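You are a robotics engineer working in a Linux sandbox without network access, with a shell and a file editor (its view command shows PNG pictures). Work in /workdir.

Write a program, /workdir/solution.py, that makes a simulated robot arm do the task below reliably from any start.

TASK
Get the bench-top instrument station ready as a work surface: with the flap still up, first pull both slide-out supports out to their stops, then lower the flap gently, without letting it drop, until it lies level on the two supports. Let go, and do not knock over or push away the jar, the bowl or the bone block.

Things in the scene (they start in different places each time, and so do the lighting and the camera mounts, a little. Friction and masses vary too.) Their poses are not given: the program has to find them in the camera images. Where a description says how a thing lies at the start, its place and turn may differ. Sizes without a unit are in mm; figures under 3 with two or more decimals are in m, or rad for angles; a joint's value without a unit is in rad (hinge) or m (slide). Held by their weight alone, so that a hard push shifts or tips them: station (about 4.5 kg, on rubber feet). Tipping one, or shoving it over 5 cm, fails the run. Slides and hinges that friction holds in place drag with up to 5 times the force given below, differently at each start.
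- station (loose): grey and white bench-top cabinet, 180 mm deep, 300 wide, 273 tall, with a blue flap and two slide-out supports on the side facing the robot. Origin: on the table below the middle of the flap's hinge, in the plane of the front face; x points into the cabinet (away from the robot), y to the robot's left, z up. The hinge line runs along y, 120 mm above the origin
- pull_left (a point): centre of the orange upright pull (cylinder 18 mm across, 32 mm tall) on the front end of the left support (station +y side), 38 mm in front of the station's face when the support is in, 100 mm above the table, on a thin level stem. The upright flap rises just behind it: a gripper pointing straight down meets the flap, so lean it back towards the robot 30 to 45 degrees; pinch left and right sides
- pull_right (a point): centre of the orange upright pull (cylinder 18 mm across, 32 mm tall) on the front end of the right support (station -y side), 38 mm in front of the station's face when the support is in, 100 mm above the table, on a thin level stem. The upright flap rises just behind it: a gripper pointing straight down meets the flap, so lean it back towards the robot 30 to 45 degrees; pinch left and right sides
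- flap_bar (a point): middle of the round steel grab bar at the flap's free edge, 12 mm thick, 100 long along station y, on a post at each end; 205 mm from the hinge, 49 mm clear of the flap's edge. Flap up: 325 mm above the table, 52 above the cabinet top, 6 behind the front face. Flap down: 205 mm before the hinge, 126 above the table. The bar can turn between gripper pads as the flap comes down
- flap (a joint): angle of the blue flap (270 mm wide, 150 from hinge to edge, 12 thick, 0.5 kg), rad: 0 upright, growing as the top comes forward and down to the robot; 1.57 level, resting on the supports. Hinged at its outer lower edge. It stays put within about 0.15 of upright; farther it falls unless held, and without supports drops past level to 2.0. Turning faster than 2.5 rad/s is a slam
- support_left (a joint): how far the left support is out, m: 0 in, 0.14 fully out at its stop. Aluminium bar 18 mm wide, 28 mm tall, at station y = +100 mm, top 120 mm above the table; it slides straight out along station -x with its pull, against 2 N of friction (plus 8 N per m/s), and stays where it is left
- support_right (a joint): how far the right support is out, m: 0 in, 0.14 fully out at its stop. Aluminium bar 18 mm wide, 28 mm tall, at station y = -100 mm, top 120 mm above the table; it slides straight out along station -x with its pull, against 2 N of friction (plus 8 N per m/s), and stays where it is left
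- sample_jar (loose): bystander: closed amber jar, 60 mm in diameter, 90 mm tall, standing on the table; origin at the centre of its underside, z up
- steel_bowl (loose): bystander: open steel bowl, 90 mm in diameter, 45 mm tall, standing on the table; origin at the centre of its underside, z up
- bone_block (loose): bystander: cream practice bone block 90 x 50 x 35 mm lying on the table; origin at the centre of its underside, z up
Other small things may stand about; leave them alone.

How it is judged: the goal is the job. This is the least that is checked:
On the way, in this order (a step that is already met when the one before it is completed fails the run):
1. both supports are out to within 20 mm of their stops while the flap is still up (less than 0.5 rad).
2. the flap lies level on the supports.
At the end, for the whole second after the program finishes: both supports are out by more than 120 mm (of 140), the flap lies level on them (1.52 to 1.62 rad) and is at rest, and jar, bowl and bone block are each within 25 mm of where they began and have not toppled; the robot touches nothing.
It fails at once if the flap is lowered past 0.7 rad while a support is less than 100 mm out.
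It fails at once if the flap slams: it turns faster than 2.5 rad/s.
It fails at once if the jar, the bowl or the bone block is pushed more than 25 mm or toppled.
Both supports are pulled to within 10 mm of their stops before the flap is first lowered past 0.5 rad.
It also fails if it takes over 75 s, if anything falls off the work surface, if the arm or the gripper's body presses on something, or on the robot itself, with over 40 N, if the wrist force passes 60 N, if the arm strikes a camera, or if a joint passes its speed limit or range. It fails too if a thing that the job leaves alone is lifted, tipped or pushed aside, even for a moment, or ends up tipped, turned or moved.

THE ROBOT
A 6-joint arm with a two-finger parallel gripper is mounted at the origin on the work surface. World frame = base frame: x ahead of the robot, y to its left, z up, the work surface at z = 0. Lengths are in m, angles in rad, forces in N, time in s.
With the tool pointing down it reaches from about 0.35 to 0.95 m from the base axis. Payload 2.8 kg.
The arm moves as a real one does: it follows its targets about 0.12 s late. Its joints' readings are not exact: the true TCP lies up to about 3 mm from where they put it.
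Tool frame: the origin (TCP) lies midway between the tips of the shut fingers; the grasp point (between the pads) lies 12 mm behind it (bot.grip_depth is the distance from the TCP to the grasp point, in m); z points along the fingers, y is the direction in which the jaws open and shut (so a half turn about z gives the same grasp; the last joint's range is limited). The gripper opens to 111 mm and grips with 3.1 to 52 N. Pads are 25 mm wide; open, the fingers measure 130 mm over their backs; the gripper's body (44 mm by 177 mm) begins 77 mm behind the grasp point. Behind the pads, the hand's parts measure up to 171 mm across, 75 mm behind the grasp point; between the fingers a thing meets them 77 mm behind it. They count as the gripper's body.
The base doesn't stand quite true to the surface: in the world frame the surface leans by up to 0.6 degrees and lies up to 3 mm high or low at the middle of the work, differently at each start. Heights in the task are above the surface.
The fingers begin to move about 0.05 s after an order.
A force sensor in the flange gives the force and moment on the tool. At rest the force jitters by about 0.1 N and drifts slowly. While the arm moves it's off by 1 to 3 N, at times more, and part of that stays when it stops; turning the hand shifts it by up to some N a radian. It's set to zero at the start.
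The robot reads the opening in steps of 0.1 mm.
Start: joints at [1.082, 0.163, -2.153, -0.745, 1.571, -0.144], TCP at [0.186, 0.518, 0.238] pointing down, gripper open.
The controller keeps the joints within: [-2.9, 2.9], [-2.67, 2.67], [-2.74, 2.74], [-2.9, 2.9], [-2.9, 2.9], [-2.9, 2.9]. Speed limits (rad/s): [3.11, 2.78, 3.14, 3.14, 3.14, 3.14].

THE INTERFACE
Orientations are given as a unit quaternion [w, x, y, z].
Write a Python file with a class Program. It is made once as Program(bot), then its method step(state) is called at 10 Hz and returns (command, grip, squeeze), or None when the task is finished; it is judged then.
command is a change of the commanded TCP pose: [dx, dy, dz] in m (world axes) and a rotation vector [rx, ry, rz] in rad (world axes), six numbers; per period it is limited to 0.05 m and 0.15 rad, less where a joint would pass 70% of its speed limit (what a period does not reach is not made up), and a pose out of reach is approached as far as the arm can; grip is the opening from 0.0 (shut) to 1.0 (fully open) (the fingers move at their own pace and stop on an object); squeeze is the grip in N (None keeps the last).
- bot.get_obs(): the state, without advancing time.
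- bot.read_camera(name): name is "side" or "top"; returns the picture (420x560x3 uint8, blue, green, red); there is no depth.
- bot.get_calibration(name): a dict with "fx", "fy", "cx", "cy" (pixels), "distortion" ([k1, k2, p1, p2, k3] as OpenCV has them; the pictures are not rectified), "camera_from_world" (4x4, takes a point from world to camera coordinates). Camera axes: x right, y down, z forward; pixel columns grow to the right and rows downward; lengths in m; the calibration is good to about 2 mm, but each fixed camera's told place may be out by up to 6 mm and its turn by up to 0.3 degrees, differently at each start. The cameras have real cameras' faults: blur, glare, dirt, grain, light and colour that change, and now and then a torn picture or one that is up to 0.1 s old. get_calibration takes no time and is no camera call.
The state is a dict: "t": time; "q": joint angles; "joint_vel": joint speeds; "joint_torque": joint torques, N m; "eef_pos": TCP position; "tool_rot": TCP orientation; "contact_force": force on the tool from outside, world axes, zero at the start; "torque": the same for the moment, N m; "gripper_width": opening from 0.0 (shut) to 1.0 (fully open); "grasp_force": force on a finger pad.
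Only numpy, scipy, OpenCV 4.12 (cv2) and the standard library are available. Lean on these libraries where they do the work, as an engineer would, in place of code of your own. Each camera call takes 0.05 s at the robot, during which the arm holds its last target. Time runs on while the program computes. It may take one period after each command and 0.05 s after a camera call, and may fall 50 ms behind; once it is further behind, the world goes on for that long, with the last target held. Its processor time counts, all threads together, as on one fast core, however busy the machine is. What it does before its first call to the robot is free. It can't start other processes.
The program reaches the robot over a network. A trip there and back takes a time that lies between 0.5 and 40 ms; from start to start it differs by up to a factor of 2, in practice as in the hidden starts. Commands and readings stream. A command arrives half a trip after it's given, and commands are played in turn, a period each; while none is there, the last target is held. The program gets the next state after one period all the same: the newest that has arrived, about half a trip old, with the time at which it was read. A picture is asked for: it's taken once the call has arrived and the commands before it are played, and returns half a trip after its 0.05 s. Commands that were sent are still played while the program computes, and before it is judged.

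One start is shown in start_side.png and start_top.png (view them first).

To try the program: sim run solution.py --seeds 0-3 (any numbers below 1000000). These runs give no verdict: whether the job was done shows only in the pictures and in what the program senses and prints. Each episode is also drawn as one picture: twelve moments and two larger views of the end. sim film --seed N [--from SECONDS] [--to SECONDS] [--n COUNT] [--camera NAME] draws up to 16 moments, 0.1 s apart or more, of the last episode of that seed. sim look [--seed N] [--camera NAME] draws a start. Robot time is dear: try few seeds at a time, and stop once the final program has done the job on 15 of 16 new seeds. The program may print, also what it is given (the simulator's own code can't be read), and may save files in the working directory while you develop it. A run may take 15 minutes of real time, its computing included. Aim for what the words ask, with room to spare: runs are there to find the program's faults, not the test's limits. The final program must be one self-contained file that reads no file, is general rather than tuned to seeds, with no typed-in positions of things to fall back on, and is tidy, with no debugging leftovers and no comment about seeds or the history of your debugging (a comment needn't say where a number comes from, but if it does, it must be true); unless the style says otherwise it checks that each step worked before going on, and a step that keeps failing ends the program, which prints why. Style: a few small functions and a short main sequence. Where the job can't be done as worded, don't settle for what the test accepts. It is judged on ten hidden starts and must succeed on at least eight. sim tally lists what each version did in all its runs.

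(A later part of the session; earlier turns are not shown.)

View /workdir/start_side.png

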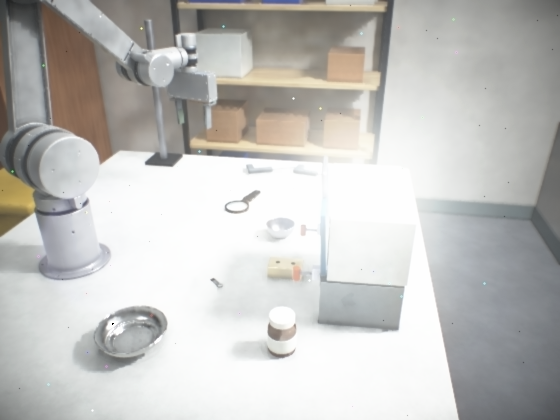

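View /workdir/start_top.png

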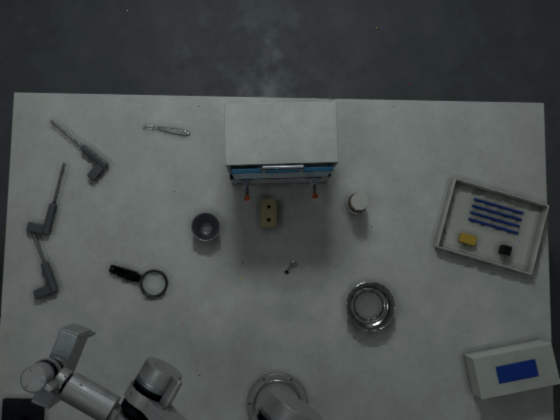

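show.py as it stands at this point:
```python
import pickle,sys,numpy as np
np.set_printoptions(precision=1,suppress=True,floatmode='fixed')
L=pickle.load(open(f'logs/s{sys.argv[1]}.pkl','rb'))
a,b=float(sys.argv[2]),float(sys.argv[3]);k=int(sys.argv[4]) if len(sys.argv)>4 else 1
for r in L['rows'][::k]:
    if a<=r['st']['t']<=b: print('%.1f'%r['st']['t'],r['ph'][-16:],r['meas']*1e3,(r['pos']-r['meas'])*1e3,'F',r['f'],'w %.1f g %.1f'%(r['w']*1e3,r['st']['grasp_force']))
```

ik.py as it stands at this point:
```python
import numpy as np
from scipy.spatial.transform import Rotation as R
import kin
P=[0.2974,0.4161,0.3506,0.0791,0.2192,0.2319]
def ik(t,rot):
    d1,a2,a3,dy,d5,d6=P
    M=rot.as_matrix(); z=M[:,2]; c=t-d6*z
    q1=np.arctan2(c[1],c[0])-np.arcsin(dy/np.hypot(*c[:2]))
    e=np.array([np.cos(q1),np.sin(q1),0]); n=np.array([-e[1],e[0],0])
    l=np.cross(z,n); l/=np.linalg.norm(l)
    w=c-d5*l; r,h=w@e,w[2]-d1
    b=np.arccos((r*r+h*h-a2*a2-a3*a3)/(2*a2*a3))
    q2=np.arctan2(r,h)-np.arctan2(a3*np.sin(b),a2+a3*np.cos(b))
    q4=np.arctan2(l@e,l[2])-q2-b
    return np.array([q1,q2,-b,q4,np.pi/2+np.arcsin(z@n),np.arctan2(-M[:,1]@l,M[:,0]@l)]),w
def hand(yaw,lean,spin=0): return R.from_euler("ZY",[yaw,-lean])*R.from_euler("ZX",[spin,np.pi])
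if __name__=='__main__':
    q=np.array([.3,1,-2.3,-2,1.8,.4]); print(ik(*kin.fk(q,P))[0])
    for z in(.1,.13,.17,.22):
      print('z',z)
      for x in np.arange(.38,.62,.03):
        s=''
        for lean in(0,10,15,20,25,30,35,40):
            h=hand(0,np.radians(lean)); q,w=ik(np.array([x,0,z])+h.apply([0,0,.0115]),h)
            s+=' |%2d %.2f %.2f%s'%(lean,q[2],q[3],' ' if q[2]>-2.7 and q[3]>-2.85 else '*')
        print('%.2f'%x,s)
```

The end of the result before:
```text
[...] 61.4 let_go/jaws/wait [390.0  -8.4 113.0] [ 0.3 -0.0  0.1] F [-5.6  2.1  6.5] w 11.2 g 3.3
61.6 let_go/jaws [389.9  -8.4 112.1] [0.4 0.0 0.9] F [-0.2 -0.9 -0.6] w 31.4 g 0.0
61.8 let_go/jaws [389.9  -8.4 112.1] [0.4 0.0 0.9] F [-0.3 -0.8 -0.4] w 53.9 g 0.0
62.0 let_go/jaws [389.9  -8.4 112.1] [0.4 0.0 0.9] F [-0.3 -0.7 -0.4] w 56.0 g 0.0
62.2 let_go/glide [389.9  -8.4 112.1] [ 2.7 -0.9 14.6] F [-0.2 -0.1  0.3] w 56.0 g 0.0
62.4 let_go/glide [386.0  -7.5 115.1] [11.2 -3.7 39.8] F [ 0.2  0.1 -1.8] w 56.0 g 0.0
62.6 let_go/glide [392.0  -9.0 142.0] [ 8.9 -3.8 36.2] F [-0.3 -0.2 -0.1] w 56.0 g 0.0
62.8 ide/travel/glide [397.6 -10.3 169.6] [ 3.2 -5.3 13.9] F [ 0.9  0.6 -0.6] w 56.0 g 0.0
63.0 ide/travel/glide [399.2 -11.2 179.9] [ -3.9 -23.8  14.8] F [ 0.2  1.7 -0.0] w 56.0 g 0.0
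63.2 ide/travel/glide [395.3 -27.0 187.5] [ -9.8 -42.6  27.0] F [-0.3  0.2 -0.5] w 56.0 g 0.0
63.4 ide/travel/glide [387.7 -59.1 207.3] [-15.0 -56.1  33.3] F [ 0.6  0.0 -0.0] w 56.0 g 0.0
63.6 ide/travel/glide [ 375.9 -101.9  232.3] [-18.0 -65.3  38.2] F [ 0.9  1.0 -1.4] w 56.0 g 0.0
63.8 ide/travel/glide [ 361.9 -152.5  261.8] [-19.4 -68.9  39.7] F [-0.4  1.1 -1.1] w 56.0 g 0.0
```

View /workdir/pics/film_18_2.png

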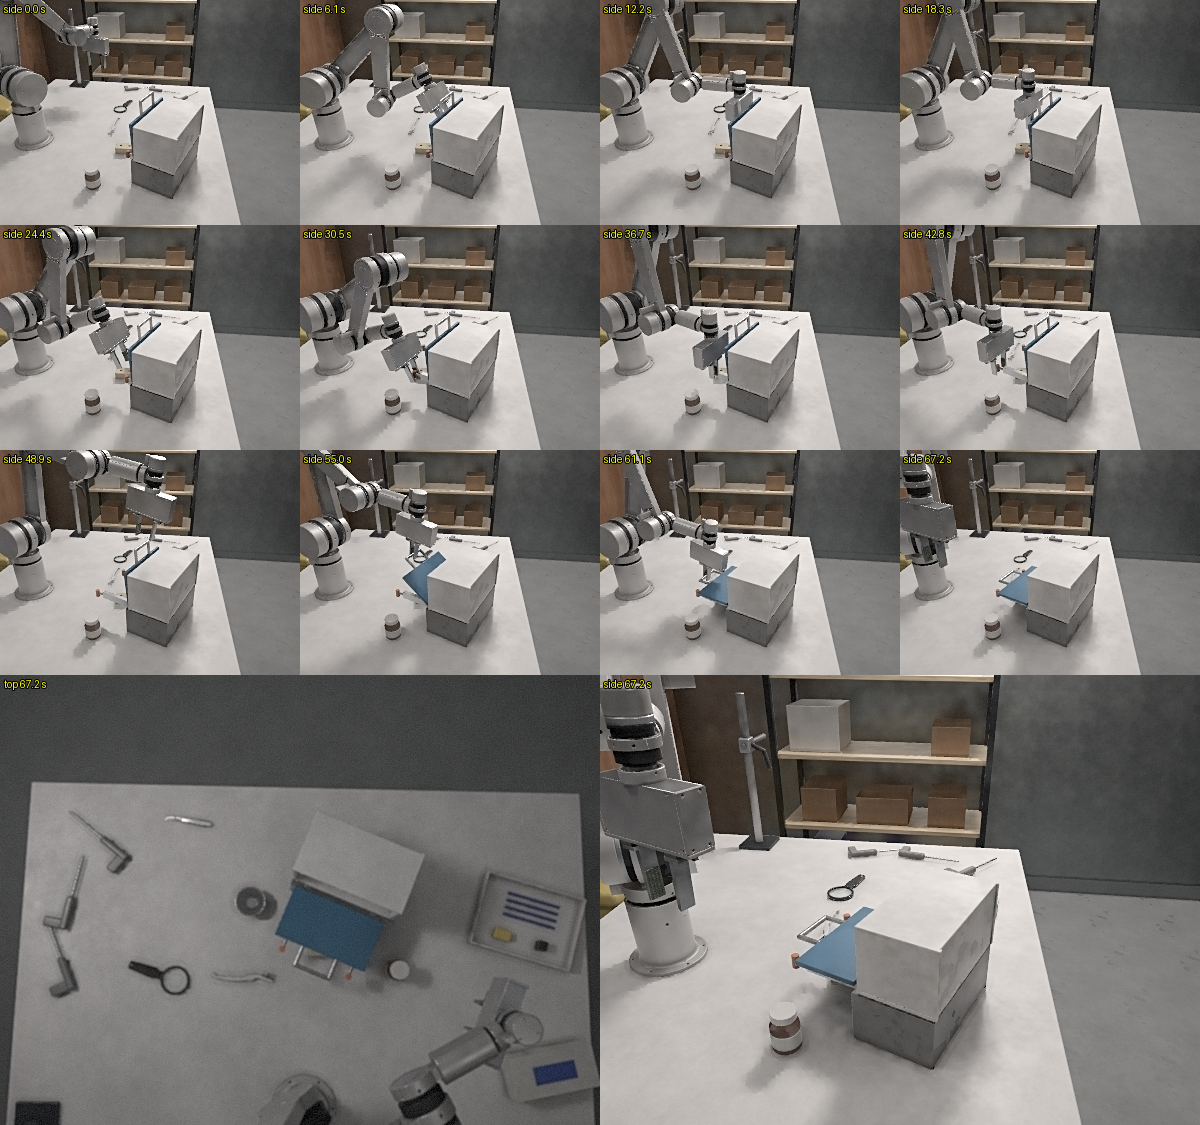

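```bash
cd /workdir; python3 show.py 2 24 32 ; cat > ba.py <<'E'
import pickle,sys,numpy as np,cv2
L=pickle.load(open(f'logs/s{sys.argv[1]}.pkl','rb'))
t=[im for n,im in L['ims'] if n=='top']
ims=[np.median(t[i:i+5],axis=0)[70:300,190:400] for i in range(0,len(t),5)]
cv2.imwrite('z.png',cv2.resize(np.clip(np.hstack(ims)*1.6,0,255).astype('u1'),None,fx=3,fy=3,interpolation=cv2.INTER_CUBIC))
E
python3 ba.py 2; sim tally
```

View /workdir/z.png

```text
24.0 ach/travel/glide [483.8 -18.7 168.2] [  8.0 -83.3 -13.9] F [-0.4  0.2 -0.4] w 56.0 g 0.0
24.1 ach/travel/glide [489.1 -50.9 164.5] [  7.4 -78.6 -12.8] F [1.2 1.0 1.7] w 56.0 g 0.0
24.2 ach/travel/glide [494.1 -82.2 159.7] [  6.2 -69.5 -10.1] F [0.4 1.4 1.5] w 56.0 g 0.0
24.3 ach/travel/glide [ 495.3 -110.2  152.8] [  7.5 -56.4  -4.7] F [-1.0  0.5  1.3] w 56.0 g 0.0
24.4 ach/travel/glide [ 498.2 -134.9  148.1] [  5.6 -37.1  -0.5] F [0.1 1.1 0.3] w 56.0 g 0.0
24.5 each/travel/wait [ 501.0 -153.9  145.3] [  2.7 -18.1   2.4] F [-0.3  0.2  1.5] w 56.0 g 0.0
24.6 each/travel/wait [ 502.4 -164.7  143.6] [ 1.4 -7.3  4.0] F [-0.3  0.5 -0.0] w 56.0 g 0.0
24.7 each/travel/wait [ 503.4 -168.5  145.4] [ 0.3 -3.5  2.2] F [-0.6  0.5 -0.5] w 56.0 g 0.0
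24.8 each/travel/wait [ 504.0 -169.4  147.0] [-0.2 -2.6  0.6] F [-0.5  1.4  0.4] w 56.0 g 0.0
24.9 each/travel/wait [ 504.1 -170.2  147.7] [-0.3 -1.8 -0.0] F [-0.1  1.2  0.4] w 56.0 g 0.0
25.0 port/reach/glide [ 504.0 -170.9  148.0] [ 0.4 -1.4 -1.7] F [0.0 0.0 0.0] w 56.0 g 0.0
25.1 port/reach/glide [ 504.0 -171.5  148.3] [ 2.4 -1.6 -5.6] F [0.3 0.2 0.2] w 56.0 g 0.0
25.2 port/reach/glide [ 504.6 -172.1  148.7] [  4.7  -2.1 -11.3] F [0.1 0.3 0.1] w 56.0 g 0.0
25.3 port/reach/glide [ 506.1 -172.9  146.6] [  6.7  -2.6 -15.8] F [-0.3 -0.0  0.1] w 56.0 g 0.0
25.4 port/reach/glide [ 508.2 -174.1  141.3] [  8.3  -2.9 -17.4] F [-0.8  0.4  0.9] w 56.0 g 0.0
25.5 port/reach/glide [ 511.0 -175.6  134.1] [  9.4  -2.9 -17.3] F [-0.4 -0.4  1.4] w 56.0 g 0.0
25.6 port/reach/glide [ 514.2 -177.4  126.6] [  9.6  -2.4 -16.3] F [-0.2  0.1  0.7] w 56.0 g 0.0
25.7 port/reach/glide [ 517.8 -179.4  119.4] [  8.9  -1.5 -14.4] F [-0.7  0.7  1.3] w 56.0 g 0.0
25.8 port/reach/glide [ 521.2 -181.3  112.7] [  7.5  -0.4 -11.3] F [-0.3 -0.1  0.8] w 56.0 g 0.0
25.9 port/reach/glide [ 524.5 -182.1  106.8] [ 4.9  0.1 -6.8] F [ 0.3 -0.0  0.7] w 56.0 g 0.0
26.0 pport/reach/wait [ 527.1 -182.2  102.3] [ 2.3  0.2 -2.3] F [0.2 0.2 0.7] w 56.0 g 0.0
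26.1 pport/reach/wait [ 528.6 -182.1   99.9] [0.8 0.1 0.1] F [ 0.1 -0.4  0.4] w 56.0 g 0.0
26.2 pport/reach/wait [ 529.1 -182.0   99.5] [0.2 0.0 0.5] F [-0.3 -0.8  1.1] w 56.0 g 0.0
26.3 /pinch/jaws/wait [ 529.2 -181.9   99.6] [ 0.2 -0.1  0.4] F [0.0 0.0 0.0] w 56.0 g 0.0
26.4 /pinch/jaws/wait [ 529.2 -181.8   99.6] [ 0.1 -0.1  0.4] F [ 0.1 -0.3 -0.1] w 55.9 g 0.0
26.5 /pinch/jaws/wait [ 529.2 -181.8   99.6] [ 0.1 -0.1  0.4] F [ 0.1 -0.1 -0.1] w 47.5 g 0.0
26.6 pport/pinch/jaws [ 529.2 -181.8   99.6] [ 0.1 -0.1  0.4] F [ 0.1 -0.3 -0.1] w 35.6 g 0.0
26.7 pport/pinch/jaws [ 529.3 -181.6   99.6] [ 0.0 -0.4  0.4] F [ 3.4  6.0 -0.7] w 26.2 g 4.0
26.8 pport/pinch/jaws [ 529.5 -181.1   99.6] [-0.1 -0.9  0.4] F [ 4.4  6.8 -0.4] w 25.2 g 4.0
26.9 port/pinch/glide [ 529.6 -181.0   99.6] [ 0.2 -0.1  0.4] F [ 4.4  6.5 -0.4] w 25.1 g 4.0
27.0 port/pinch/glide [ 529.6 -180.9   99.6] [0.8 1.4 0.4] F [ 4.2  6.4 -0.3] w 24.9 g 4.0
27.1 port/pinch/glide [ 529.7 -180.4   99.6] [0.9 1.8 0.4] F [ 5.0  6.3 -1.0] w 23.9 g 4.0
27.2 /pinch/jaws/wait [ 530.2 -179.0   99.6] [0.4 0.3 0.4] F [ 7.2  5.8 -1.8] w 20.9 g 4.0
27.3 /pinch/jaws/wait [ 530.9 -177.5   99.6] [-0.2 -1.1  0.4] F [ 4.2  7.1 -2.8] w 17.7 g 4.1
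27.4 /pinch/jaws/wait [ 530.9 -177.4   99.6] [-0.3 -1.2  0.4] F [ 2.5  3.8 -2.5] w 17.7 g 4.0
27.5 pport/pinch/jaws [ 530.9 -177.5   99.7] [-0.3 -1.2  0.3] F [ 2.8  4.4 -2.8] w 17.7 g 4.0
27.6 aw_support/pinch [ 530.9 -177.5   99.6] [-0.2 -1.1  0.4] F [ 2.7  4.6 -2.8] w 17.7 g 4.0
27.7 aw_support/pinch [ 530.9 -177.4   99.7] [-0.2 -1.0  0.3] F [ 4.0  5.2 -3.2] w 16.9 g 30.0
27.8 aw_support/pinch [ 530.9 -177.5   99.7] [-0.2 -0.9  0.3] F [ 4.1  5.1 -3.1] w 16.9 g 30.0
27.9 aw_support/slide [ 530.9 -177.5   99.6] [-0.9 -0.5  0.3] F [ 4.0  5.3 -3.4] w 16.9 g 30.0
28.0 aw_support/slide [ 530.9 -177.4   99.6] [-3.1  0.5  0.3] F [ 4.2  5.1 -3.4] w 16.9 g 30.0
28.1 aw_support/slide [ 530.9 -177.5   99.7] [-6.4  2.0  0.2] F [ 4.1  5.2 -3.5] w 16.9 g 30.0
28.2 aw_support/slide [ 531.0 -177.5   99.9] [-10.8   3.9  -0.5] F [  7.2   4.7 -16.7] w 16.9 g 30.0
28.3 aw_support/slide [ 529.4 -177.0  100.0] [-14.4   5.4  -1.1] F [  9.7  -0.2 -19.3] w 16.9 g 30.0
28.4 aw_support/slide [ 525.7 -175.3  100.0] [-16.4   5.9  -1.5] F [  9.9  -1.3 -17.2] w 16.9 g 30.1
28.5 aw_support/slide [ 521.3 -173.0   99.9] [-18.1   6.0  -1.8] F [  9.9  -2.0 -14.5] w 16.9 g 30.1
28.6 aw_support/slide [ 516.3 -170.4   99.9] [-19.3   5.8  -2.1] F [ 10.2  -4.1 -11.6] w 16.9 g 30.1
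28.7 aw_support/slide [ 510.8 -167.5   99.8] [-19.9   5.3  -2.3] F [ 9.3 -6.0 -9.5] w 16.9 g 30.2
28.8 aw_support/slide [ 505.1 -164.5   99.8] [-19.9   4.5  -2.4] F [ 8.4 -6.3 -6.8] w 16.9 g 30.2
28.9 aw_support/slide [ 499.0 -162.1   99.7] [-19.0   4.1  -2.4] F [ 9.0 -3.5 -6.3] w 16.9 g 30.2
29.0 aw_support/slide [ 493.2 -159.9   99.7] [-17.6   3.6  -2.4] F [ 9.3 -3.2 -4.5] w 16.9 g 30.2
29.1 aw_support/slide [ 487.7 -157.8   99.6] [-15.6   2.8  -2.4] F [10.1 -3.0 -2.4] w 16.9 g 30.2
29.2 aw_support/slide [ 482.9 -155.9   99.6] [-13.0   1.8  -2.4] F [ 9.2 -2.7 -0.2] w 16.9 g 30.2
29.3 aw_support/slide [ 479.0 -154.3   99.5] [-9.8  0.6 -2.3] F [ 9.4 -1.4 -0.2] w 16.9 g 30.2
29.4 aw_support/slide [ 476.1 -153.2   99.5] [-7.0 -0.5 -2.3] F [ 9.3 -1.7  1.8] w 16.9 g 30.2
29.5 aw_support/slide [ 474.6 -152.6   99.5] [-5.4 -1.1 -2.3] F [ 9.2 -1.9  2.1] w 16.9 g 30.2
29.6 upport/jaws/wait [ 474.1 -152.5   99.5] [-5.0 -1.3 -2.3] F [ 9.0 -1.8  1.0] w 16.9 g 30.2
29.7 upport/jaws/wait [ 474.1 -152.4   99.5] [-4.9 -1.3 -2.3] F [ 6.7 -0.3  1.2] w 17.1 g 16.0
29.8 upport/jaws/wait [ 473.2 -152.2   99.2] [-4.1 -1.6 -2.0] F [ 0.3 -0.0 -0.2] w 25.5 g 0.0
29.9 raw_support/jaws [ 471.9 -152.5   98.8] [-2.7 -1.3 -1.6] F [ 0.2 -0.2 -0.7] w 31.1 g 0.0
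30.0 raw_support/jaws [ 470.7 -153.1   98.0] [-1.5 -0.7 -0.8] F [ 0.5 -0.0 -0.0] w 31.8 g 0.0
30.1 ort/travel/glide [ 469.9 -153.5   97.5] [-0.7 -0.2 -0.3] F [ 1.4  0.4 -0.1] w 32.0 g 0.0
30.2 ort/travel/glide [ 469.5 -153.7   97.3] [-0.3 -0.0 -0.1] F [0.9 0.8 0.0] w 32.0 g 0.0
30.3 ort/travel/glide [ 467.9 -152.9   93.4] [ 1.3 -0.9  3.8] F [-0.3  0.6  1.0] w 32.0 g 0.0
30.4 ort/travel/glide [ 465.8 -152.6   87.2] [ 3.3 -1.1 10.0] F [ 0.7  0.6 -0.5] w 32.0 g 0.0
30.5 ort/travel/glide [ 465.3 -154.8   86.2] [ 3.9  1.0 11.0] F [ 0.9  0.5 -1.0] w 32.0 g 0.0
30.6 ort/travel/glide [ 464.0 -155.1   89.1] [5.2 1.3 8.1] F [ 0.0  0.3 -0.2] w 32.0 g 0.0
30.7 ort/travel/glide [ 464.7 -155.5   91.9] [4.5 1.8 5.3] F [0.8 0.4 0.6] w 32.0 g 0.0
30.8 ort/travel/glide [ 465.3 -155.9   92.9] [3.8 2.1 4.3] F [ 0.4 -0.1 -0.6] w 32.0 g 0.0
30.9 port/travel/wait [ 466.2 -156.2   95.3] [2.9 2.5 1.9] F [ 0.8 -0.5  0.0] w 32.0 g 0.0
31.0 port/travel/wait [ 466.8 -156.5   97.1] [2.3 2.7 0.1] F [ 1.2  0.4 -0.3] w 32.0 g 0.0
31.1 port/travel/wait [ 466.1 -156.1   95.8] [3.1 2.3 1.4] F [ 0.7 -0.0 -0.5] w 32.0 g 0.0
31.2 port/travel/wait [ 466.2 -155.4   94.7] [3.0 1.6 2.5] F [ 1.0  0.2 -0.3] w 32.0 g 0.0
31.3 port/travel/wait [ 467.3 -154.7   94.9] [1.8 0.9 2.3] F [ 1.7 -0.0 -0.1] w 32.0 g 0.0
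31.4 ort/travel/glide [ 468.1 -154.1   95.0] [0.3 0.1 0.6] F [1.2 0.6 0.1] w 32.0 g 0.0
31.5 ort/travel/glide [ 468.6 -153.8   95.1] [ 0.3 -0.1  1.5] F [ 1.2  0.7 -0.2] w 32.0 g 0.0
31.6 ort/travel/glide [ 468.5 -153.4   94.3] [ 0.7 -0.4  2.9] F [ 1.0  0.9 -0.3] w 32.0 g 0.0
31.7 port/travel/wait [ 468.9 -153.2   95.1] [ 0.2 -0.5  2.1] F [1.0 0.2 0.1] w 32.0 g 0.0
31.8 port/travel/wait [ 470.4 -153.6   97.9] [-1.2 -0.2 -0.7] F [ 1.5  0.5 -0.6] w 32.0 g 0.0
31.9 port/travel/wait [ 471.2 -153.8   99.7] [-2.0  0.0 -2.5] F [ 0.7  0.6 -0.0] w 32.0 g 0.0
version 1, grab.py: 4 runs, on seeds 0-3; peak wrist force 0 N, highest fall 0 mm, largest shift of a thing to be left alone 0 mm
version 2, grab.py: 12 runs, on seeds 4-15; peak wrist force 0 N, highest fall 0 mm, largest shift of a thing to be left alone 0 mm
version 3, dbg.py: 1 runs, on seeds 9; peak wrist force 20 N, highest fall 0 mm, largest shift of a thing to be left alone 0 mm
version 4, dbg.py: 1 runs, on seeds 2; peak wrist force 23 N, highest fall 0 mm, largest shift of a thing to be left alone 0 mm
The program as it stands hasn't run.
```

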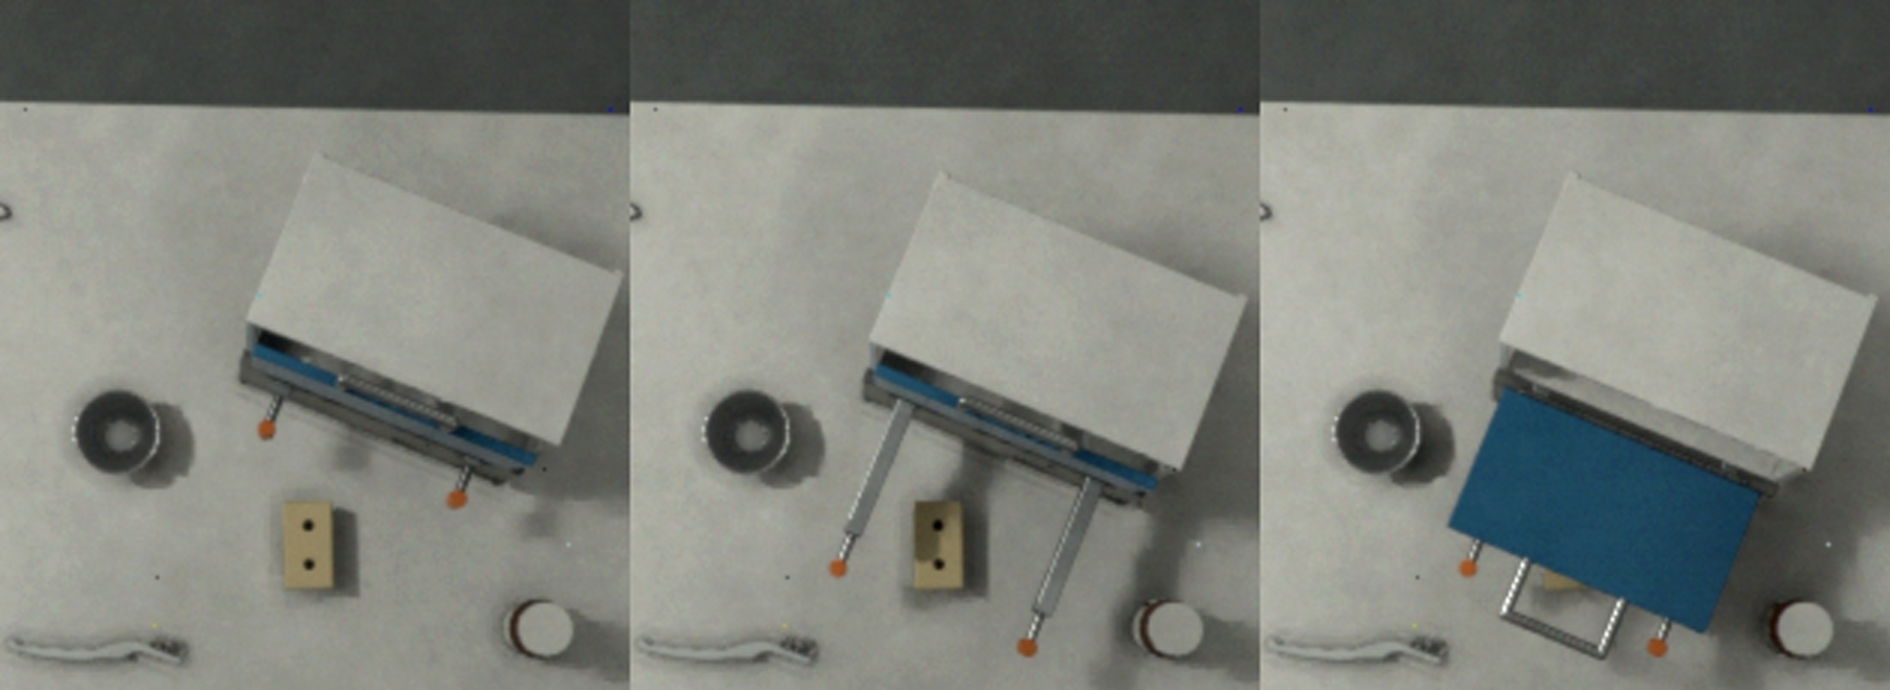

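```bash
cd /workdir; cat > jq.py <<'E'
import pickle,sys,numpy as np
from ik import *
np.set_printoptions(precision=1,suppress=True,floatmode='fixed',linewidth=200)
rows=pickle.load(open('logs/s2.pkl','rb'))['rows']
for a,b,lean in((6.4,10.7,30),(11.5,13.8,0),(16.4,19,0)):
    h=hand(np.radians(-21.26),np.radians(lean)); q0=None
    for r in rows:
        if a<=r['st']['t']<=b:
            qc=ik(r['pos']+h.apply([0,0,.0115]),h)[0]
            if q0 is None: q0=qc
            print('%.1f'%r['st']['t'],'cmd',(qc-q0)[:4]*1e3,'q',(r['st']['q']-q0)[:4]*1e3,'tau',r['st']['joint_torque'][:4],'F',r['f'])
    print()
E
python3 jq.py
```

```text
6.4 cmd [0.0 0.0 0.0 0.0] q [ 14.2 -51.9 -39.2  15.1] tau [-17.5  -5.4  13.9  -8.5] F [-0.1  0.1 -0.5]
6.5 cmd [-2.0 16.4 12.9 -3.8] q [  9.4 -28.7 -23.0   8.4] tau [-15.4  -8.1  13.4  -8.5] F [ 1.3 -0.4 -0.1]
6.6 cmd [-3.4 27.4 21.8 -6.1] q [ 4.9 -7.5 -7.1  2.6] tau [-14.7 -11.1  12.8  -8.4] F [-0.7 -0.2 -0.3]
6.7 cmd [-3.9 31.4 25.1 -6.9] q [ 1.5 10.7  6.9 -1.9] tau [-14.5 -15.1  12.2  -8.5] F [ 1.0  0.1 -1.2]
6.8 cmd [-3.9 31.4 25.1 -6.9] q [-0.8 24.3 17.6 -4.9] tau [-14.4 -19.6  11.5  -8.5] F [ 0.3 -0.1 -0.1]
6.9 cmd [-3.9 31.4 25.1 -6.9] q [-2.0 31.7 23.6 -6.4] tau [-14.4 -21.3  11.5  -8.5] F [-0.0  0.2 -0.5]
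7.0 cmd [-3.9 31.4 25.1 -6.9] q [-2.3 33.2 25.2 -7.0] tau [-14.8 -17.8  12.0  -8.3] F [-0.3  0.2 -0.2]
7.1 cmd [-3.9 31.4 25.1 -6.9] q [-2.3 33.2 25.3 -7.1] tau [-14.8 -19.9  12.3  -8.3] F [0.0 0.0 0.0]
7.2 cmd [-3.9 31.4 25.1 -6.9] q [-2.3 33.2 25.3 -7.1] tau [-14.8 -21.1  12.3  -8.3] F [ 0.1 -0.1  0.1]
7.3 cmd [-3.9 31.4 25.1 -6.9] q [-2.2 33.2 25.3 -7.1] tau [-14.8 -22.1  12.3  -8.3] F [ 0.1  0.2 -0.1]
7.4 cmd [-3.9 31.4 25.1 -6.9] q [-2.3 33.2 25.3 -7.1] tau [-14.8 -23.0  12.3  -8.2] F [0.0 0.1 0.1]
7.5 cmd [-3.9 31.4 25.1 -6.9] q [-2.3 33.2 25.3 -7.1] tau [-14.8 -23.9  12.3  -8.2] F [0.1 0.0 0.2]
7.6 cmd [-3.9 31.4 25.1 -6.9] q [-3.0 33.2 25.2 -7.1] tau [-11.5 -24.3  12.3  -8.2] F [-8.4 -5.6  1.2]
7.7 cmd [-4.7 31.6 24.6 -7.7] q [-3.1 33.2 25.2 -7.1] tau [-12.3 -24.3  12.3  -8.2] F [-9.1 -5.0  1.4]
7.8 cmd [-6.1 31.8 23.7 -9.0] q [-3.1 33.2 25.2 -7.1] tau [-12.8 -24.2  12.2  -8.2] F [-9.1 -5.0  1.4]
7.9 cmd [-6.9 32.0 23.2 -9.7] q [-3.1 33.2 25.2 -7.1] tau [-15.8 -23.4  11.1  -8.7] F [-9.3 -5.1  1.5]
8.0 cmd [-6.9 32.0 23.2 -9.7] q [-4.2 33.2 25.2 -7.1] tau [-12.7 -22.3   9.4  -9.5] F [-9.4 -4.5  1.6]
8.1 cmd [-6.9 32.0 23.2 -9.7] q [-5.6 33.2 25.1 -7.6] tau [-12.0 -21.7   8.3  -9.7] F [-9.5 -4.4 -1.4]
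8.2 cmd [-6.9 32.0 23.2 -9.7] q [-6.1 33.2 25.1 -7.6] tau [-12.2 -21.7   8.2  -9.9] F [-9.6 -4.3 -1.6]
8.3 cmd [-6.9 32.0 23.2 -9.7] q [-6.1 33.2 25.1 -7.6] tau [-12.4 -21.7   8.1  -9.9] F [-9.6 -4.3 -2.0]
8.4 cmd [ -7.2  32.0  23.0 -10.0] q [-6.1 33.2 25.1 -7.6] tau [-12.4 -21.7   8.1  -9.9] F [-9.6 -4.2 -1.7]
8.5 cmd [ -7.6  32.1  22.8 -10.4] q [-6.2 33.2 25.1 -7.6] tau [-12.6 -21.7   8.1  -9.9] F [-9.0 -5.9 -2.3]
8.6 cmd [ -8.0  32.2  22.6 -10.7] q [-6.2 33.2 25.1 -7.6] tau [-13.7 -21.4   7.7 -10.1] F [-9.0 -6.1 -2.4]
8.7 cmd [ -7.8  32.6  19.8 -13.9] q [-6.2 33.2 25.1 -7.6] tau [-14.9 -21.0   7.2 -10.4] F [-8.9 -6.1 -2.7]
8.8 cmd [ -6.2  33.6  12.6 -21.9] q [-6.3 33.2 25.1 -7.6] tau [-13.2 -20.4   5.9 -10.4] F [-8.7 -3.4 -2.8]
8.9 cmd [ -3.6  35.9   2.1 -34.3] q [-6.7 33.3 25.1 -8.4] tau [-12.4 -17.7  -0.9 -12.0] F [-7.8 -2.6 -9.4]
9.0 cmd [ -0.0  39.9 -10.8 -50.7] q [ -6.7  33.5  23.6 -11.0] tau [ -6.1 -14.3  -9.6 -14.7] F [  6.7  -4.4 -21.4]
9.1 cmd [  4.2  44.5 -25.6 -69.6] q [ -6.7  35.3  14.8 -21.9] tau [  3.0 -16.5  -7.7 -13.9] F [  7.1  -4.5 -19.7]
9.2 cmd [  8.9  49.6 -41.6 -89.9] q [ -6.6  38.4   3.6 -37.1] tau [ 15.0 -14.8  -9.0 -13.2] F [  8.5  -1.7 -17.6]
9.3 cmd [  13.8   54.8  -58.0 -110.8] q [ -5.6  42.4  -9.8 -55.6] tau [ 18.9 -13.7  -9.9 -12.4] F [  8.7  -2.8 -14.2]
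9.4 cmd [  18.8   60.2  -73.9 -131.3] q [ -1.9  46.9 -24.8 -76.1] tau [ 18.1 -12.3 -10.6 -11.6] F [  8.4  -3.7 -11.1]
9.5 cmd [  23.4   65.5  -88.6 -150.6] q [  2.7  51.8 -40.7 -97.4] tau [ 18.4 -11.3 -11.0 -11.0] F [ 6.9 -6.2 -9.6]
9.6 cmd [  27.4   70.4 -101.3 -167.6] q [   7.4   56.9  -56.6 -118.6] tau [ 18.9 -10.5 -11.3 -10.5] F [ 7.2 -6.8 -7.5]
9.7 cmd [  30.6   74.6 -111.3 -181.4] q [  12.0   62.1  -71.7 -139.0] tau [ 19.2 -10.0 -11.5 -10.0] F [ 6.6 -8.0 -7.0]
9.8 cmd [  32.6   77.6 -117.9 -190.6] q [  16.2   67.2  -85.4 -157.6] tau [ 19.4  -9.9 -11.7  -9.6] F [ 6.3 -8.1 -5.6]
9.9 cmd [  33.1   78.9 -120.4 -194.3] q [  19.8   71.7  -96.7 -173.4] tau [ 19.3 -10.1 -11.7  -9.1] F [ 5.4 -9.6 -4.6]
10.0 cmd [  32.9   79.0 -120.5 -194.6] q [  22.4   75.3 -105.0 -185.3] tau [ 19.0 -10.6 -11.7  -8.7] F [ 5.2 -8.7 -2.1]
10.1 cmd [  32.6   79.2 -120.6 -194.9] q [  23.7   77.5 -109.5 -192.2] tau [ 18.9 -10.6 -11.9  -8.4] F [ 5.9 -9.4 -2.7]
10.2 cmd [  32.6   79.2 -120.6 -194.9] q [  24.0   78.2 -111.0 -194.6] tau [ 18.7  -9.5 -12.5  -8.5] F [ 5.9 -8.3 -2.9]
10.3 cmd [  32.6   79.2 -120.6 -194.9] q [  24.0   78.3 -111.2 -194.9] tau [ 17.9  -8.4 -12.7  -8.8] F [ 5.4 -6.9 -3.5]
10.4 cmd [  32.6   79.2 -120.6 -194.9] q [  25.1   78.3 -112.8 -195.7] tau [ 17.0  -5.5 -11.6  -8.3] F [ 1.2 -0.8 -0.7]
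10.5 cmd [  32.6   79.2 -120.6 -194.9] q [  28.3   78.4 -115.6 -195.7] tau [ 14.8  -3.9 -10.9  -8.0] F [ 0.5 -0.5 -0.6]
10.6 cmd [  32.6   79.2 -120.6 -194.9] q [  31.1   79.6 -117.5 -195.7] tau [ 14.1  -8.6 -10.9  -7.8] F [ 1.0 -0.2 -1.3]

11.5 cmd [0.0 0.0 0.0 0.0] q [  17.5   34.2  -41.1 -128.6] tau [-13.2  -9.1  15.8  -0.7] F [ 1.3 -0.1 -1.1]
11.6 cmd [0.0 0.0 0.0 0.0] q [ 12.2  11.0 -17.3 -43.5] tau [-12.8 -18.2  15.1  -1.3] F [ 1.2  0.4 -0.8]
11.7 cmd [0.0 0.0 0.0 0.0] q [ 10.3   6.3  -9.2 -14.6] tau [-16.3 -38.3  18.8  -0.5] F [ 1.5  0.2 -0.4]
11.8 cmd [0.0 0.0 0.0 0.0] q [ 8.0  6.3 -6.1 -6.8] tau [-15.7 -44.0  19.7  -0.3] F [ 1.7 -0.2  0.4]
11.9 cmd [0.0 0.0 0.0 0.0] q [ 5.4  6.3 -3.6 -4.3] tau [-14.8 -52.4  19.4  -0.2] F [1.2 0.1 0.4]
12.0 cmd [  2.7   6.1  -4.2 -10.3] q [ 3.5  6.1 -2.1 -2.9] tau [-14.6 -56.7  19.6  -0.3] F [ 1.8 -0.4 -0.1]
12.1 cmd [ 0.9  2.1 -1.5 -3.6] q [ 2.4  4.4 -1.2 -2.2] tau [-15.1 -53.2  19.7  -0.2] F [ 1.1  0.3 -1.2]
12.2 cmd [0.0 0.0 0.0 0.0] q [ 1.4  2.2 -0.4 -1.4] tau [-15.7 -53.6  19.9  -0.2] F [ 1.6 -0.2 -0.3]
12.3 cmd [0.0 0.0 0.0 0.0] q [-0.1 -0.6  0.7 -0.1] tau [-15.3 -52.9  19.9  -0.2] F [ 1.5 -0.2 -0.5]
12.4 cmd [0.0 0.0 0.0 0.0] q [-1.6 -3.3  1.7  0.8] tau [-14.5 -49.3  19.7  -0.2] F [ 0.7 -0.5 -0.4]
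12.5 cmd [0.0 0.0 0.0 0.0] q [-2.2 -4.4  2.1  1.3] tau [-14.7 -49.0  19.7  -0.2] F [ 1.0 -0.4 -0.7]
12.6 cmd [0.0 0.0 0.0 0.0] q [-2.2 -4.5  2.1  1.5] tau [-14.7 -48.8  19.9  -0.2] F [ 1.0 -0.5 -0.7]
12.7 cmd [0.0 0.0 0.0 0.0] q [-2.2 -4.5  2.1  1.5] tau [-14.5 -47.9  20.0  -0.2] F [ 0.8 -0.4 -0.8]
12.8 cmd [-1.4 -5.2  4.1  9.4] q [-2.2 -4.5  2.1  1.5] tau [-14.3 -47.0  20.1  -0.2] F [ 0.9 -0.2 -0.5]
12.9 cmd [-0.5 -1.8  1.4  3.3] q [-2.2 -4.5  2.1  1.6] tau [-13.8 -45.1  20.0  -0.3] F [ 0.7 -0.6 -0.7]
13.0 cmd [0.0 0.0 0.0 0.0] q [-2.2 -4.5  2.1  1.6] tau [-11.4 -36.8  18.7  -0.6] F [ 1.1 -0.4 -0.8]
13.1 cmd [0.0 0.0 0.0 0.0] q [-2.2 -4.5  2.1  1.6] tau [ -7.3 -22.6  16.2  -1.4] F [ 0.8 -0.3 -0.6]
13.2 cmd [0.0 0.0 0.0 0.0] q [-2.2 -4.5  2.1  1.6] tau [ -3.9 -10.2  13.7  -2.2] F [ 0.8 -0.3 -0.7]
13.3 cmd [0.0 0.0 0.0 0.0] q [-2.2 -4.5  2.1  1.6] tau [-1.4 -0.9 11.9 -2.8] F [ 0.7 -0.5 -0.5]
13.4 cmd [0.0 0.0 0.0 0.0] q [-2.2 -3.4  2.1  1.6] tau [ 1.3 -3.4 10.0 -3.4] F [ 0.4 -0.8 -0.6]
13.5 cmd [0.0 0.0 0.0 0.0] q [-2.2 -1.4  2.1  1.6] tau [ 4.1 -7.2  8.1 -4.0] F [ 0.3  0.1 -0.2]
13.6 cmd [0.0 0.0 0.0 0.0] q [-2.2 -0.0  2.1  1.6] tau [ 6.9 -7.6  6.3 -4.6] F [0.0 0.0 0.0]
13.7 cmd [0.0 0.0 0.0 0.0] q [-2.2  0.4  2.1  1.6] tau [ 9.7 -6.5  4.4 -5.1] F [-0.0  0.3 -0.2]

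16.4 cmd [0.0 0.0 0.0 0.0] q [6.4 2.4 5.9 3.5] tau [-11.3 -14.5  -4.9  -7.4] F [ 3.3 -9.6  3.6]
16.5 cmd [-0.1 -0.0 -0.0 -0.0] q [6.3 2.4 5.4 2.8] tau [-12.0 -14.9  -4.5  -6.8] F [ 4.2 -5.2  2.0]
16.6 cmd [-0.1 -0.0 -0.1 -0.1] q [6.2 2.4 5.2 2.5] tau [-12.8 -15.2  -5.0  -6.8] F [ 4.9 -4.8  1.6]
16.7 cmd [ 0.3 -0.9 -2.7 -1.8] q [6.2 2.4 5.2 2.3] tau [-12.9 -15.2  -5.1  -6.8] F [ 5.6 -5.1  1.1]
16.8 cmd [ 1.7 -3.1 -9.9 -6.8] q [6.2 2.4 5.1 2.3] tau [-12.7 -16.0  -5.6  -6.8] F [ 5.7 -5.0  1.1]
16.9 cmd [  3.8  -6.6 -20.8 -14.1] q [6.2 2.4 3.9 0.7] tau [-10.7 -21.2  -7.0  -6.4] F [ 6.0 -3.5  3.3]
17.0 cmd [  6.6 -11.4 -34.5 -23.1] q [ 6.3  2.3 -0.2 -4.4] tau [ -5.8 -33.2  -9.5  -4.9] F [ 7.5 -2.1  8.1]
17.1 cmd [ 10.0 -17.7 -50.1 -32.4] q [  6.3   2.1  -7.7 -13.5] tau [  1.5 -47.8 -13.2  -2.6] F [ 8.5  1.9 17.7]
17.2 cmd [ 14.1 -24.0 -66.6 -42.5] q [  6.4  -0.8 -18.8 -22.4] tau [ 10.7 -45.5 -14.2  -2.6] F [11.5  9.0 16.4]
17.3 cmd [ 18.5 -30.1 -83.3 -53.2] q [  7.6  -6.3 -33.5 -30.6] tau [ 12.4 -44.1 -13.0  -3.3] F [11.3 10.2 14.0]
17.4 cmd [ 22.8 -35.6 -99.7 -64.1] q [ 10.8 -12.5 -50.1 -39.4] tau [ 12.4 -43.7 -11.7  -3.9] F [10.7  6.6  9.7]
17.5 cmd [  26.6  -40.6 -115.0  -74.4] q [ 14.5 -18.5 -67.1 -49.0] tau [ 14.0 -43.8 -10.6  -4.4] F [9.6 3.3 9.7]
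17.6 cmd [  29.9  -44.9 -128.3  -83.4] q [ 18.3 -24.2 -84.1 -59.2] tau [ 14.8 -43.8  -9.9  -4.8] F [8.6 0.7 8.6]
17.7 cmd [  32.4  -48.2 -138.7  -90.5] q [  22.1  -29.3 -100.2  -69.2] tau [ 15.0 -44.0  -9.3  -5.1] F [ 7.7 -0.1  6.9]
17.8 cmd [  34.1  -50.5 -145.6  -95.1] q [  25.5  -33.8 -114.7  -78.4] tau [ 15.3 -43.7  -8.7  -5.3] F [ 8.0 -0.9  6.3]
17.9 cmd [  34.8  -51.4 -148.1  -96.6] q [  28.4  -37.6 -126.8  -86.1] tau [ 15.3 -43.4  -8.0  -5.5] F [ 7.0 -1.8  5.0]
18.0 cmd [  34.8  -51.8 -148.0  -96.2] q [  30.5  -40.3 -135.7  -91.7] tau [ 15.2 -43.2  -7.4  -5.7] F [ 7.4 -2.5  5.3]
18.1 cmd [  34.8  -52.1 -148.0  -96.0] q [  31.7  -41.9 -140.6  -94.6] tau [ 15.2 -43.3  -7.2  -5.8] F [ 7.2 -1.4  4.4]
18.2 cmd [  35.3  -52.9 -150.1  -97.2] q [  32.0  -42.5 -142.1  -95.2] tau [ 15.5 -44.4  -7.6  -5.9] F [ 7.5 -1.2  4.6]
18.3 cmd [  35.8  -53.6 -152.1  -98.5] q [  32.0  -42.7 -142.3  -95.2] tau [ 15.9 -45.9  -8.1  -5.9] F [ 7.5 -0.8  3.9]
18.4 cmd [  36.4  -54.5 -154.0  -99.5] q [  32.1  -43.1 -143.1  -95.2] tau [ 17.5 -45.9  -8.8  -6.5] F [8.3 1.6 5.5]
18.5 cmd [  37.0  -55.1 -156.1 -101.0] q [  32.6  -43.8 -145.1  -96.5] tau [ 14.8 -46.0  -7.9  -6.2] F [ 7.6 -0.3  2.4]
18.6 cmd [  37.5  -55.6 -158.1 -102.5] q [  33.3  -44.6 -147.3  -97.6] tau [ 15.9 -45.8  -7.7  -6.2] F [ 7.0 -1.6  2.3]
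18.7 cmd [  38.0  -56.1 -160.2 -104.0] q [  33.8  -45.3 -149.4  -98.7] tau [ 16.0 -45.6  -7.6  -6.3] F [ 7.1 -2.0  2.0]
18.8 cmd [  38.5  -56.7 -162.2 -105.5] q [  34.3  -45.9 -151.4 -100.2] tau [ 16.2 -45.9  -7.6  -6.3] F [ 7.1 -2.0  2.5]
18.9 cmd [  39.1  -57.3 -164.3 -107.0] q [  34.8  -46.4 -153.5 -101.7] tau [ 16.3 -45.9  -7.6  -6.3] F [ 7.0 -2.2  2.5]
```

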